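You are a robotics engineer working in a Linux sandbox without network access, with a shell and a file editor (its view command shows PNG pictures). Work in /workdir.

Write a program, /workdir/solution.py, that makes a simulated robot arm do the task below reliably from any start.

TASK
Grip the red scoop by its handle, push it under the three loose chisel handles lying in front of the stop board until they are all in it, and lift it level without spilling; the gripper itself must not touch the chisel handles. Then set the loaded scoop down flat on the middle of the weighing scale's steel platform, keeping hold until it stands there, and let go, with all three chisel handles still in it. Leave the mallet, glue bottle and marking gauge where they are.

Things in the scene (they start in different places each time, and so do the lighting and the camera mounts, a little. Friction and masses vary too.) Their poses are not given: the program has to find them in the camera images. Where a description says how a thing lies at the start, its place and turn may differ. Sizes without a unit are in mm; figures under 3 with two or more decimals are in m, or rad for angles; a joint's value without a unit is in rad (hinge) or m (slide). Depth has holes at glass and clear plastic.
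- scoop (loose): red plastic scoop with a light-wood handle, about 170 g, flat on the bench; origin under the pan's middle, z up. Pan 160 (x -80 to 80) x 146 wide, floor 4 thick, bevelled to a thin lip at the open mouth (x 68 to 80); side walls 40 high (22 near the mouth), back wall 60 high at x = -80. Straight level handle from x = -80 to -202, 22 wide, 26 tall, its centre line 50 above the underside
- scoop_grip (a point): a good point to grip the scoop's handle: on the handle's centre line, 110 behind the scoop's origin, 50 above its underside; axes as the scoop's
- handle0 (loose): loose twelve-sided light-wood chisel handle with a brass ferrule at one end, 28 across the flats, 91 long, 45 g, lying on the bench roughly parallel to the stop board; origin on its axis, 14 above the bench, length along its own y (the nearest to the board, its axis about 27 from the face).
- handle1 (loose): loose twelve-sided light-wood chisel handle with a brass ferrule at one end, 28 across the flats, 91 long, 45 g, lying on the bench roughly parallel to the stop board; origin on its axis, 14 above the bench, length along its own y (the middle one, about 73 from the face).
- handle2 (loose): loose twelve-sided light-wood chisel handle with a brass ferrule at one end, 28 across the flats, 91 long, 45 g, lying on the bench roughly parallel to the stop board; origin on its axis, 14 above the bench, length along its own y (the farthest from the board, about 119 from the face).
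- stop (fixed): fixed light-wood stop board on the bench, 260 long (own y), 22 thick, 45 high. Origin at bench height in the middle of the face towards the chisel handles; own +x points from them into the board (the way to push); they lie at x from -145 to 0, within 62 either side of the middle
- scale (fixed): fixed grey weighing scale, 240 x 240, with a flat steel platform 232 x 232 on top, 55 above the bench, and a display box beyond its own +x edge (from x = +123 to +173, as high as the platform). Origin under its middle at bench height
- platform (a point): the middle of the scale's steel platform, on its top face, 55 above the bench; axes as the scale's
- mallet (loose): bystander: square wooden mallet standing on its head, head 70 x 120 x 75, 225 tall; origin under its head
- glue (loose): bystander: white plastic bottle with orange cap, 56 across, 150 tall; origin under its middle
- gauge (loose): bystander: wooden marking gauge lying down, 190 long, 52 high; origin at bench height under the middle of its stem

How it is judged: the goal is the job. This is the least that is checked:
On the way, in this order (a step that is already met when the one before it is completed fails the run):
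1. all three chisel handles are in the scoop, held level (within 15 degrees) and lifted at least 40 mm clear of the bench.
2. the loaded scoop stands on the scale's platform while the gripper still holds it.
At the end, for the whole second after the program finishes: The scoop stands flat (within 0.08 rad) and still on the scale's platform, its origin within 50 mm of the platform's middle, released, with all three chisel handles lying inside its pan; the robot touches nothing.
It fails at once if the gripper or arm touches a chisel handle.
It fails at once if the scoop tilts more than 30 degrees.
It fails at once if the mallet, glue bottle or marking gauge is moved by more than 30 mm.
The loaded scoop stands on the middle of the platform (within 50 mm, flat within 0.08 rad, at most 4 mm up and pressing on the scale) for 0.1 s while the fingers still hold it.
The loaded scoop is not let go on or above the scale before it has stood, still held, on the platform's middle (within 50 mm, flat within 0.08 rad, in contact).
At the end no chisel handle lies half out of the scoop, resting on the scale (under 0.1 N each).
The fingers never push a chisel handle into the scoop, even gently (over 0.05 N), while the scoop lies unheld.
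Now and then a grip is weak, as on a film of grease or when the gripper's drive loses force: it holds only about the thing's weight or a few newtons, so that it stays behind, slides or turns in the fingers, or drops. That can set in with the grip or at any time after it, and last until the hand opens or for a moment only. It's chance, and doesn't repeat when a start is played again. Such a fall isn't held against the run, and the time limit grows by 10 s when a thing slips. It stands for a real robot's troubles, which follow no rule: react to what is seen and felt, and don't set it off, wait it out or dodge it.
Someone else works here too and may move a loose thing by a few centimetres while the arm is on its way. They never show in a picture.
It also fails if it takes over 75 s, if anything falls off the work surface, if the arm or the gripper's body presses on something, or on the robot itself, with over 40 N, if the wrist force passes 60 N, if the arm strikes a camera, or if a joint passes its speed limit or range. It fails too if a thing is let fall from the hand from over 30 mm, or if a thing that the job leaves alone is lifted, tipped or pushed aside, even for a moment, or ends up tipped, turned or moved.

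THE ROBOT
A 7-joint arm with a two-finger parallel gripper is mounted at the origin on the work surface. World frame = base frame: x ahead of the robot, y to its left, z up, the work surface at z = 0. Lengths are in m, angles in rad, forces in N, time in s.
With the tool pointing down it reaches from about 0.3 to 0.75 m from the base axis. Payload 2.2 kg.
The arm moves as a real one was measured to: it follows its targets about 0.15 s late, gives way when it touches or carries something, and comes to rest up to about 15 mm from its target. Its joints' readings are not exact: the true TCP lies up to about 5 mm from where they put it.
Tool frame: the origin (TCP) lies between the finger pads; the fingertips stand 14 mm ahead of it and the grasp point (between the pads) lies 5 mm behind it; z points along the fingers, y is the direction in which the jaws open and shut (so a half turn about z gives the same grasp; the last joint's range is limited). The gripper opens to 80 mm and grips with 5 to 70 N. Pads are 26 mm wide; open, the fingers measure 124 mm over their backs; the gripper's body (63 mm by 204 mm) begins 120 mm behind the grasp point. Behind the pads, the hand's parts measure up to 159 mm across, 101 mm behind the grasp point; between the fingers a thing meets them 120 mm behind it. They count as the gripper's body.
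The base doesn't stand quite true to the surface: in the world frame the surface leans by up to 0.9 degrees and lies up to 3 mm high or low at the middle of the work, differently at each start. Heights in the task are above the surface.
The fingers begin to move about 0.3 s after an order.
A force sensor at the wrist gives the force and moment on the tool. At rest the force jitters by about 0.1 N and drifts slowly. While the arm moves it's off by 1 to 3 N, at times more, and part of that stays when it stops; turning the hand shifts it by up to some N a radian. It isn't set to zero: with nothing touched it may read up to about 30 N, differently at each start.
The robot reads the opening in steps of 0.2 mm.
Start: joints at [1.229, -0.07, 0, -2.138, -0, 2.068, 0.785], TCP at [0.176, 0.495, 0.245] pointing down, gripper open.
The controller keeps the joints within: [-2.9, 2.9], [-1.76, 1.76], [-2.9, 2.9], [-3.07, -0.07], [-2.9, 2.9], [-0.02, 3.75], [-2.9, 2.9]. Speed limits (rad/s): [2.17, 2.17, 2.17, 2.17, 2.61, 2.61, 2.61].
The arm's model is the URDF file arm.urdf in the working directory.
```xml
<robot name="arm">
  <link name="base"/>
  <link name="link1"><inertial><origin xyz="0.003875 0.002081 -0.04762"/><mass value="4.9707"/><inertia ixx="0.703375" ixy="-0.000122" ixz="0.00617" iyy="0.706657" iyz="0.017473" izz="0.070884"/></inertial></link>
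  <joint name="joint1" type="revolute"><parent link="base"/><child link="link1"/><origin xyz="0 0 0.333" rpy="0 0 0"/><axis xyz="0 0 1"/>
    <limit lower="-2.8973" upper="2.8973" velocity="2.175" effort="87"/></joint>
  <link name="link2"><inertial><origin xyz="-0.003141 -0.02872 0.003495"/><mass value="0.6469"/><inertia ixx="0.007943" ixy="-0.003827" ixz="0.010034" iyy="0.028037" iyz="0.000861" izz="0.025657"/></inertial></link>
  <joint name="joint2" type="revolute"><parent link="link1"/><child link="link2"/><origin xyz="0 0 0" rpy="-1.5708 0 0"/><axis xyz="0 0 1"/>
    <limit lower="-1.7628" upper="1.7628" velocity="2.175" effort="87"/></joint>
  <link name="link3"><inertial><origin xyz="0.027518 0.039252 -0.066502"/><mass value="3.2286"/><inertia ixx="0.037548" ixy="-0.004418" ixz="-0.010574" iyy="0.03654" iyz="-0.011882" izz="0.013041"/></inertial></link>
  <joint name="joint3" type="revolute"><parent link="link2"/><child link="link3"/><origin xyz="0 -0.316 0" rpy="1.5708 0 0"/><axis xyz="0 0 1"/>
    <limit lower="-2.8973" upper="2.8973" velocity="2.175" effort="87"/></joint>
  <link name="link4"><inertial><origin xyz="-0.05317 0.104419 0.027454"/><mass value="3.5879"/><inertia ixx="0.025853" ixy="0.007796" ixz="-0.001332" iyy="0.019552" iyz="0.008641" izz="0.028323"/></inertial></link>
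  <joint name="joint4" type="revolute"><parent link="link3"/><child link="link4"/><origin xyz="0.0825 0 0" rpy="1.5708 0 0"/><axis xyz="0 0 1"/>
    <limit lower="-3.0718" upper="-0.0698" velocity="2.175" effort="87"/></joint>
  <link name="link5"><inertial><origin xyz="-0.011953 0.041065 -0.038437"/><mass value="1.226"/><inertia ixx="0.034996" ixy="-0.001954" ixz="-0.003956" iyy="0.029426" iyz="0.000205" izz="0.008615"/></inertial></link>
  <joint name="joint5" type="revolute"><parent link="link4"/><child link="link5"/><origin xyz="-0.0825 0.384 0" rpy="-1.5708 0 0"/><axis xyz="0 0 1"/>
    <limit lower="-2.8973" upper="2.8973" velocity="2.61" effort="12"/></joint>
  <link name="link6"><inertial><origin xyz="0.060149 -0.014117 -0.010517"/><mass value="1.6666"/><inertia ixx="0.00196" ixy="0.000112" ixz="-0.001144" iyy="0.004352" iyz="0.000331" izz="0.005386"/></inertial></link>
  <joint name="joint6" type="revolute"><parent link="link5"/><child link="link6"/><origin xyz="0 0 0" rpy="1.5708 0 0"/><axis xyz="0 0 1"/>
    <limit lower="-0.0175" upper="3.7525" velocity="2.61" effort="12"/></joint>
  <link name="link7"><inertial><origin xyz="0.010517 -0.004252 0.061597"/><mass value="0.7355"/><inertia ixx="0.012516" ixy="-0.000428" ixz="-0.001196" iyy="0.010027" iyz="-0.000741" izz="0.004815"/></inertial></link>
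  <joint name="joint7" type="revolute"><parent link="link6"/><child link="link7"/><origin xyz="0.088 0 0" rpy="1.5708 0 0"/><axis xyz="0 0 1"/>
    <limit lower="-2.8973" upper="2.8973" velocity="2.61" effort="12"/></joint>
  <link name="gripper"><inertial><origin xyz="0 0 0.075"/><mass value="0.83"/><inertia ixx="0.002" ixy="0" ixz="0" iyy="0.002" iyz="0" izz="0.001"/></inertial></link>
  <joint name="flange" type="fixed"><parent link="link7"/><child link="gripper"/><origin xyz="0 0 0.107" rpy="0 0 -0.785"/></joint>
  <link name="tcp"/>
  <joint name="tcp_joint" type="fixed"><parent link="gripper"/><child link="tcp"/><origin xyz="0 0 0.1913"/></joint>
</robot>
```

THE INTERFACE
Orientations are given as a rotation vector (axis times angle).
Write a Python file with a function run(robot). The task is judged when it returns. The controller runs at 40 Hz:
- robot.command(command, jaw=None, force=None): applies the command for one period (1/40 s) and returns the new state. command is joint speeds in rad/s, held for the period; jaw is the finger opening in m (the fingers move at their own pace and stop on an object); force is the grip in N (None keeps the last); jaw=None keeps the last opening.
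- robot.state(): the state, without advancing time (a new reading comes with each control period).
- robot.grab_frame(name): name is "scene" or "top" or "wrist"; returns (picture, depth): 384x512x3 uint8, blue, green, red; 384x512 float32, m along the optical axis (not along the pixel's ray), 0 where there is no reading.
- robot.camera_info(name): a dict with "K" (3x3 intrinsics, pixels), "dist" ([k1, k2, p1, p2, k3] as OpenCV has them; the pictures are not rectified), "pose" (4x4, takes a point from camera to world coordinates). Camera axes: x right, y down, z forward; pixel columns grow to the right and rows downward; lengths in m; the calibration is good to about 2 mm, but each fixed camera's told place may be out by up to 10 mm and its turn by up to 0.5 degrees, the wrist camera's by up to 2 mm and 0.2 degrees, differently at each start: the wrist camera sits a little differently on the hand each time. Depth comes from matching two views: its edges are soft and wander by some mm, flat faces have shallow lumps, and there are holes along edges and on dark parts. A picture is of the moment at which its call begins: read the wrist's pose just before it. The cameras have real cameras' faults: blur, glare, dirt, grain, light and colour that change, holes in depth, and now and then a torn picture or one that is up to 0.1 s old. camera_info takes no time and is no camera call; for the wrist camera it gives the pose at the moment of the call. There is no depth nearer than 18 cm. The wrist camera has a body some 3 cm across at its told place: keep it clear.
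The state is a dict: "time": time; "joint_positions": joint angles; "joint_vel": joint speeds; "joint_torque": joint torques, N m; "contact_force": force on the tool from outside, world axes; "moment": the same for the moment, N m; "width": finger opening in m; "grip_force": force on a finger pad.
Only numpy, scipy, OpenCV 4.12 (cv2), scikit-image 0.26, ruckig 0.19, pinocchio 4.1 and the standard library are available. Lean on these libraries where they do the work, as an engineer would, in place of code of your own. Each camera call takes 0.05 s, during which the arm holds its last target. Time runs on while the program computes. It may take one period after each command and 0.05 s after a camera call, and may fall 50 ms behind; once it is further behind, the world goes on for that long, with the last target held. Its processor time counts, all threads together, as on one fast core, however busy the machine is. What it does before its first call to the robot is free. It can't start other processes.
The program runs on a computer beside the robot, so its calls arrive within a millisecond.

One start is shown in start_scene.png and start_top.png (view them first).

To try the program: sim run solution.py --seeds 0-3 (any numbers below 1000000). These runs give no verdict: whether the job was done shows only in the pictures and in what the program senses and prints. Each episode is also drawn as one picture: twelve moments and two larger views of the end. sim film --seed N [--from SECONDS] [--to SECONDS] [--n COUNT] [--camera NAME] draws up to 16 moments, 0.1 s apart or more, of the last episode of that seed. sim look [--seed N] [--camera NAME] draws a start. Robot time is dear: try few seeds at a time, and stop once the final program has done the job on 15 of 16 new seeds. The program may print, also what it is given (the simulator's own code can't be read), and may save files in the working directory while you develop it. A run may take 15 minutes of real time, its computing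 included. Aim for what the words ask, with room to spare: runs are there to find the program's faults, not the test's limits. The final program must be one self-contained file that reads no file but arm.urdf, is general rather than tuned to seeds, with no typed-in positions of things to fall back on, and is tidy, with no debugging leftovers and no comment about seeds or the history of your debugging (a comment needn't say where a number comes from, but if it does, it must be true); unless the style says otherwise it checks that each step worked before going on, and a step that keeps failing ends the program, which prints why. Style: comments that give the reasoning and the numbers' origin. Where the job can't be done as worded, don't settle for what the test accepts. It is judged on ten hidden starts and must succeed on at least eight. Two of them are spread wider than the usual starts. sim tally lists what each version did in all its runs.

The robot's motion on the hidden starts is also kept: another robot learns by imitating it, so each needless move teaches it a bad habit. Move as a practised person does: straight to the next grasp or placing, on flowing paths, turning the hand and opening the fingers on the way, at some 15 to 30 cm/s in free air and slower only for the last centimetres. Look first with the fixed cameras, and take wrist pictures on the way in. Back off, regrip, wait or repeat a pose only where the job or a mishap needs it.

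View /workdir/start_scene.png

View /workdir/start_top.png

```bash
cd /workdir; ls -la; sim --help; sim run --help; sim look --help; sim film --help; nproc; python3 -V
```

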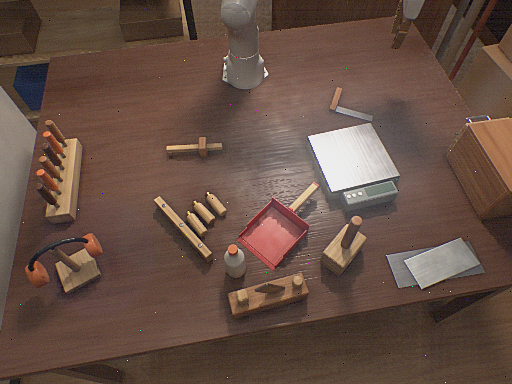

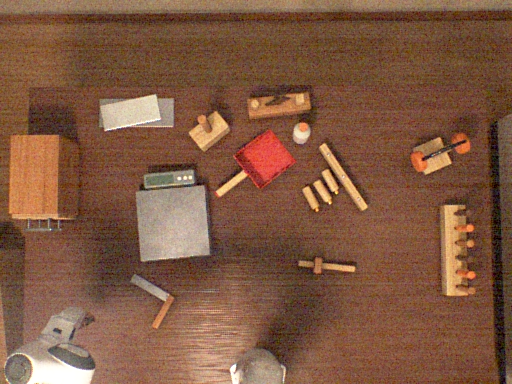

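```text
total 764
drwxr-xr-x  3 agent agent   4096 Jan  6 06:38 .
drwxr-xr-x 23 root  root    4096 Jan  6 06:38 ..
-rw-r--r--  1 agent agent   3568 Jan  1  1970 arm.urdf
drwxr-xr-x  2 agent agent   4096 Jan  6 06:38 pics
-rw-r--r--  1 agent agent 367258 Jan  1  1970 start_scene.png
-rw-r--r--  1 agent agent 393629 Jan  1  1970 start_top.png
usage: sim [-h] {run,look,film,tally} ...

positional arguments:
  {run,look,film,tally}

options:
  -h, --help            show this help message and exit
usage: sim run [-h] [--seeds SEEDS] [--film] program

positional arguments:
  program

options:
  -h, --help     show this help message and exit
  --seeds SEEDS
  --film
usage: sim look [-h] [--seed SEED] [--camera CAMERA]

options:
  -h, --help       show this help message and exit
  --seed SEED
  --camera CAMERA
usage: sim film [-h] [--seed SEED] [--from START] [--to STOP] [--n N]
                [--camera CAMERA]

options:
  -h, --help       show this help message and exit
  --seed SEED
  --from START
  --to STOP
  --n N
  --camera CAMERA
4
Python 3.13.15
```

```bash
cd /workdir; mkdir -p data; for s in 1 2 3 4 5 6; do sim look --seed $s --camera top; done; ls pics
cat > grab.py <<'E'
import numpy as np, pickle, time, os
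def run(robot):
    d={'state':robot.state()}
    for n in ('scene','top','wrist'):
        d[n]=[robot.grab_frame(n) for _ in range(2)]
        d[n+'_info']=robot.camera_info(n)
    print(d['state']); 
    for n in ('scene','top','wrist'): print(n,d[n+'_info'])
    i=len(os.listdir('data'))
    pickle.dump(d,open(f'data/s{i}_{int(time.time()*1000)%100000}.pkl','wb'))
E
sim run grab.py --seeds 0-0
```

```text
picture: /workdir/pics/look_1.png
picture: /workdir/pics/look_2.png
picture: /workdir/pics/look_3.png
picture: /workdir/pics/look_4.png
picture: /workdir/pics/look_5.png
picture: /workdir/pics/look_6.png
look_1.png
look_2.png
look_3.png
look_4.png
look_5.png
look_6.png
seed 0: ran (1.6 s)
  peaks (forces smoothed over 0.04 s; joint_speed as a share of its limit): {'wrist_N': 0.03, 'joint_speed': 0.0}
  printed:
    {'time': 0.0, 'joint_positions': array([ 1.22899887e+00, -7.07458147e-02,  2.11407548e-06, -2.14018606e+00,
           -3.75110237e-07,  2.06789714e+00,  7.85002186e-01]), 'joint_vel': array([-6.46799435e-04, -9.17003171e-05, -2.13303370e-04,  3.02229769e-04,
            9.80401270e-04,  1.31836919e-03,  6.50355844e-05]), 'joint_torque': array([ -0.08736093, -28.11569694,  -0.16140055,  23.01242273,
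             0.55015089,   2.50496292,   0.07403384]), 'contact_force': array([ 2.63476013,  4.88800467, -8.1761801 ]), 'moment': array([ 0.1162315 , -0.15560014, -0.05814418]), 'grip_force': 0.0, 'width': 0.080445}
    scene {'K': array([[368.59733333,   0.        , 257.532     ],
           [  0.        , 368.70933333, 191.94266667],
           [  0.        ,   0.        ,   1.        ]]), 'dist': array([0., 0., 0., 0., 0.]), 'pose': array([[ 0.17756168,  0.8520811 , -0.49237146,  1.13670918],
           [ 0.98399904, -0.14622075,  0.10181051, -0.15550658],
           [ 0.01475589, -0.50257069, -0.86441019,  1.06327792],
           [ 0.        ,  0.        ,  0.        ,  1.        ]])}
    top {'K': array([[484.05333333,   0.        , 268.94      ],
           [  0.        , 484.05333333, 202.91333333],
           [  0.        ,   0.        ,   1.        ]]), 'dist': array([-0.0024,  0.    ,  0.    ,  0.    ,  0.    ]), 'pose': array([[-0.01019772, -0.99685365,  0.07860537,  0.46033408],
           [-0.99991916,  0.01076291,  0.00676982, -0.06448114],
           [-0.00759455, -0.07852997, -0.99688282,  1.64620431],
           [ 0.        ,  0.        ,  0.        ,  1.        ]])}
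    wrist {'K': array([[345.92,   0.  , 256.3 ],
           [  0.  , 345.76, 191.82],
           [  0.  ,   0.  ,   1.  ]]), 'dist': array([-0.028 ,  0.0185,  0.    ,  0.    ,  0.    ]), 'pose': array([[ 9.41574096e-01, -3.25972148e-01, -8.47371226e-02,
             1.88265651e-01],
           [-3.36805614e-01, -9.10952538e-01, -2.38175256e-01,
             5.68191328e-01],
           [ 4.47002874e-04,  2.52799590e-01, -9.67518562e-01,
             4.15762534e-01],
           [ 0.00000000e+00,  0.00000000e+00,  0.00000000e+00,
             1.00000000e+00]])}
1 run
```

```bash
cd /workdir; python3 -c "
import cv2,numpy as np
im=[cv2.imread(f'pics/look_{i}.png') for i in range(1,7)]
print(im[0].shape)
cv2.imwrite('m.png',np.vstack([np.hstack(im[:3]),np.hstack(im[3:])]))"; ls data pics
```

View /workdir/m.png

```text
(384, 512, 3)
data:
s0_84132.pkl

pics:
look_1.png
look_2.png
look_3.png
look_4.png
look_5.png
look_6.png
```

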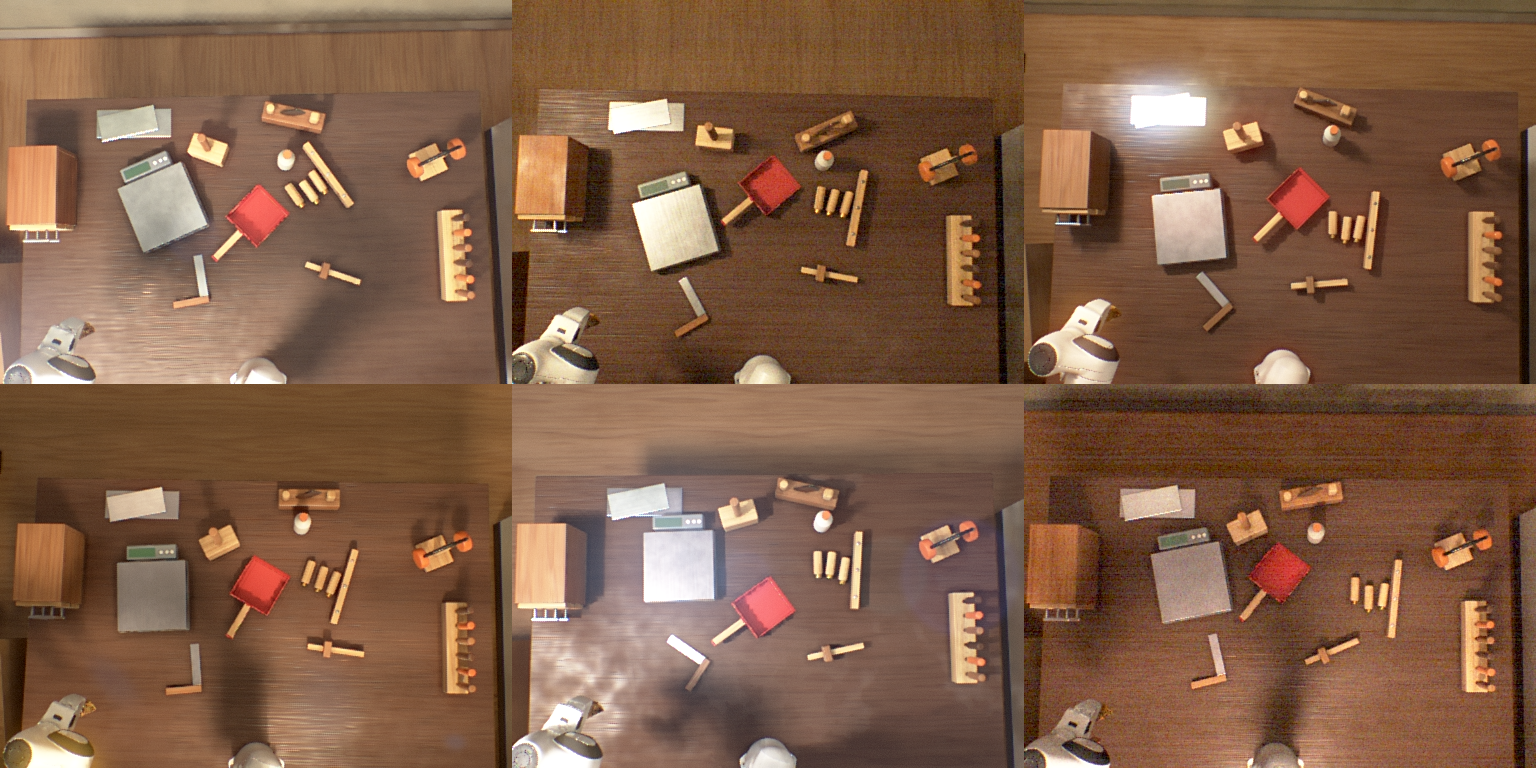

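```bash
cd /workdir; sed -i '/print(/d' grab.py; for s in 1 2 3 4 5 6 7 8 9 10 11; do sim run grab.py --seeds $s-$s | head -1; done; ls data
cat > viz.py <<'E'
import numpy as np,cv2,pickle,glob
def load(i): return pickle.load(open(glob.glob(f'data/s{i}_*')[0],'rb'))
def cloud(dep,info):
    v,u=np.mgrid[:384,:512]
    n=cv2.undistortPoints(np.stack([u,v],-1).reshape(-1,1,2).astype(np.float32),info['K'],info['dist']).reshape(384,512,2)
    p=np.dstack([n,np.ones((384,512))])*dep[...,None]
    return p@info['pose'][:3,:3].T+info['pose'][:3,3]
if __name__=='__main__':
  rows=[]
  for i in (0,3):
    d=load(i);r=[]
    for n in ('scene','top','wrist'):
        im,dep=d[n][0];P=cloud(dep,d[n+'_info'])
        h=cv2.applyColorMap(np.clip((P[...,2]+.02)/.1*255,0,255).astype(np.uint8),cv2.COLORMAP_TURBO);h[dep==0]=0
        r.append(np.vstack([im,h]))
    rows.append(np.hstack(r))
  cv2.imwrite('m.png',np.vstack(rows))
E
python3 viz.py
```

View /workdir/m.png

```text
seed 1: ran (1.6 s)
seed 2: ran (1.6 s)
seed 3: ran (1.6 s)
seed 4: ran (1.6 s)
seed 5: ran (1.6 s)
seed 6: ran (1.6 s)
seed 7: ran (1.6 s)
seed 8: ran (1.6 s)
seed 9: ran (1.6 s)
seed 10: ran (1.6 s)
seed 11: ran (1.6 s)
s0_84132.pkl
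s10_28171.pkl
s11_42104.pkl
s1_15574.pkl
s2_27595.pkl
s3_39001.pkl
s4_50188.pkl
s5_61974.pkl
s6_73555.pkl
s7_88379.pkl
s8_2312.pkl
s9_14657.pkl
```

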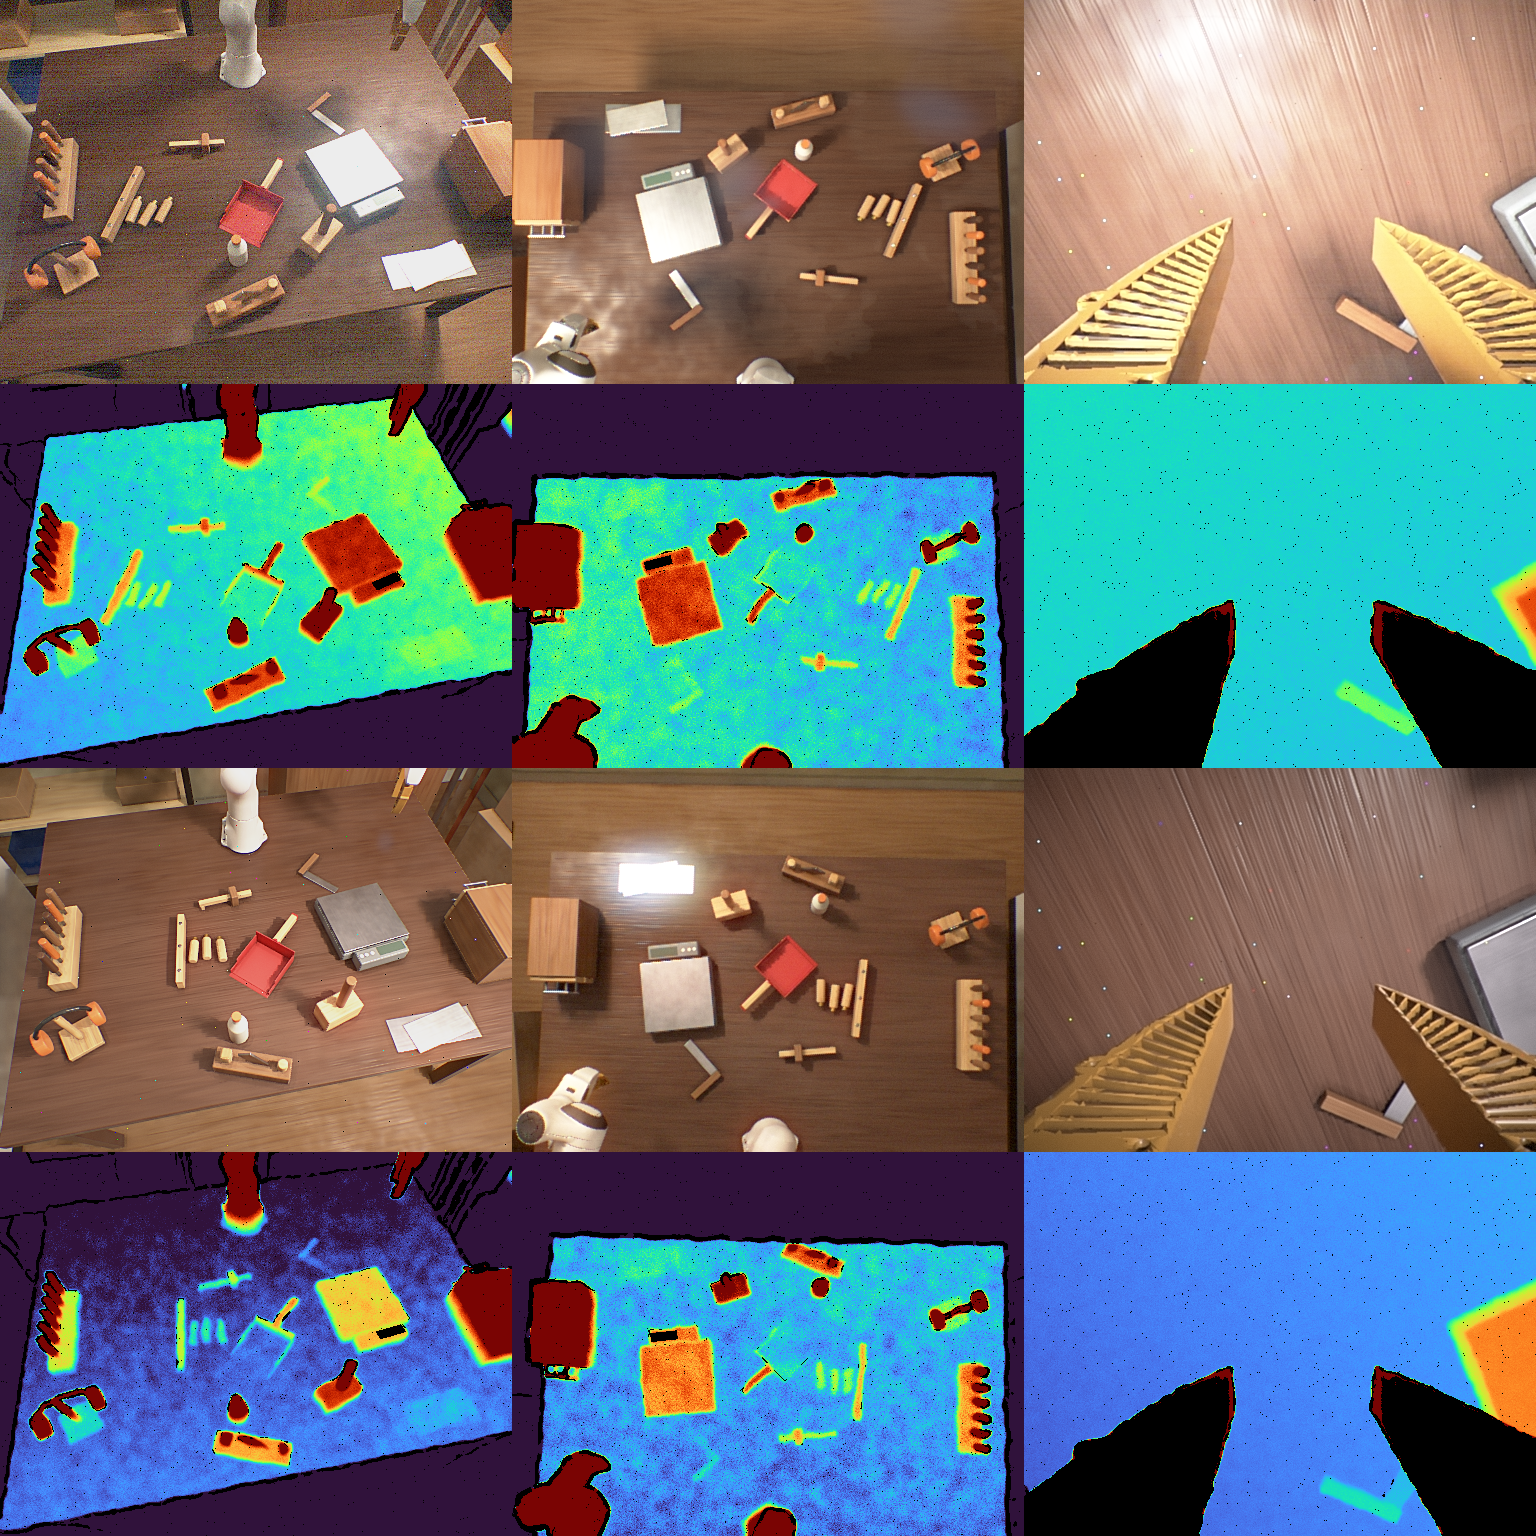

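```bash
cd /workdir; cat > v2.py <<'E'
from viz import *
def plane(P,ok):
    Q=P[::4,::4][ok[::4,::4]];Q=Q[(Q[:,0]>.15)&(Q[:,0]<.8)&(abs(Q[:,1])<.55)&(abs(Q[:,2])<.04)]
    A=np.c_[Q[:,:2],np.ones(len(Q))];c=np.array([0,0,np.median(Q[:,2])])
    for t in (.02,.01,.006,.005):
        m=abs(Q[:,2]-A@c)<t;c=np.linalg.lstsq(A[m],Q[m,2],rcond=None)[0]
    return c
rows=[]
for i in (0,2,5,7):
    d=load(i);r=[]
    for n in ('top','scene'):
        im,dep=d[n][0];I=d[n+'_info'];P=cloud(dep,I);c=plane(P,dep>0);print(i,n,c.round(4),np.std((dep-d[n][1][1])[150:250,200:300][(dep*d[n][1][1])[150:250,200:300]>0]))
        h=P[...,2]-P[...,0]*c[0]-P[...,1]*c[1]-c[2]
        X,Y=np.meshgrid(np.arange(.8,.2,-.002),np.arange(.45,-.45,-.002),indexing='ij')
        W=np.dstack([X,Y,c[0]*X+c[1]*Y+c[2]+.02]);T=np.linalg.inv(I['pose']);C=W@T[:3,:3].T+T[:3,3];uv=(C/C[...,2:])@I['K'].T
        u,v=uv[...,0].astype('f'),uv[...,1].astype('f')
        hh=cv2.applyColorMap(np.clip((h+.01)/.08*255,0,255).astype(np.uint8),cv2.COLORMAP_TURBO);hh[dep==0]=0
        r+=[cv2.remap(im,u,v,1),cv2.remap(hh,u,v,0)]
    rows.append(np.hstack(r))
cv2.imwrite('m.png',np.vstack(rows))
E
python3 v2.py
```

View /workdir/m.png

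```text
0 top [-0.0004  0.0115  0.0104] 0.0062843347
0 scene [-0.0055  0.0142  0.0166] 0.0042690425
2 top [0.0072 0.0126 0.0064] 0.006339086
2 scene [ 0.0029  0.0177 -0.0048] 0.004268842
5 top [-0.0012  0.0131  0.0014] 0.006115917
5 scene [-0.0041  0.0082  0.0022] 0.003906912
7 top [ 0.0159  0.0124 -0.0045] 0.006474186
7 scene [ 0.0024  0.0141 -0.0003] 0.0039794534
```

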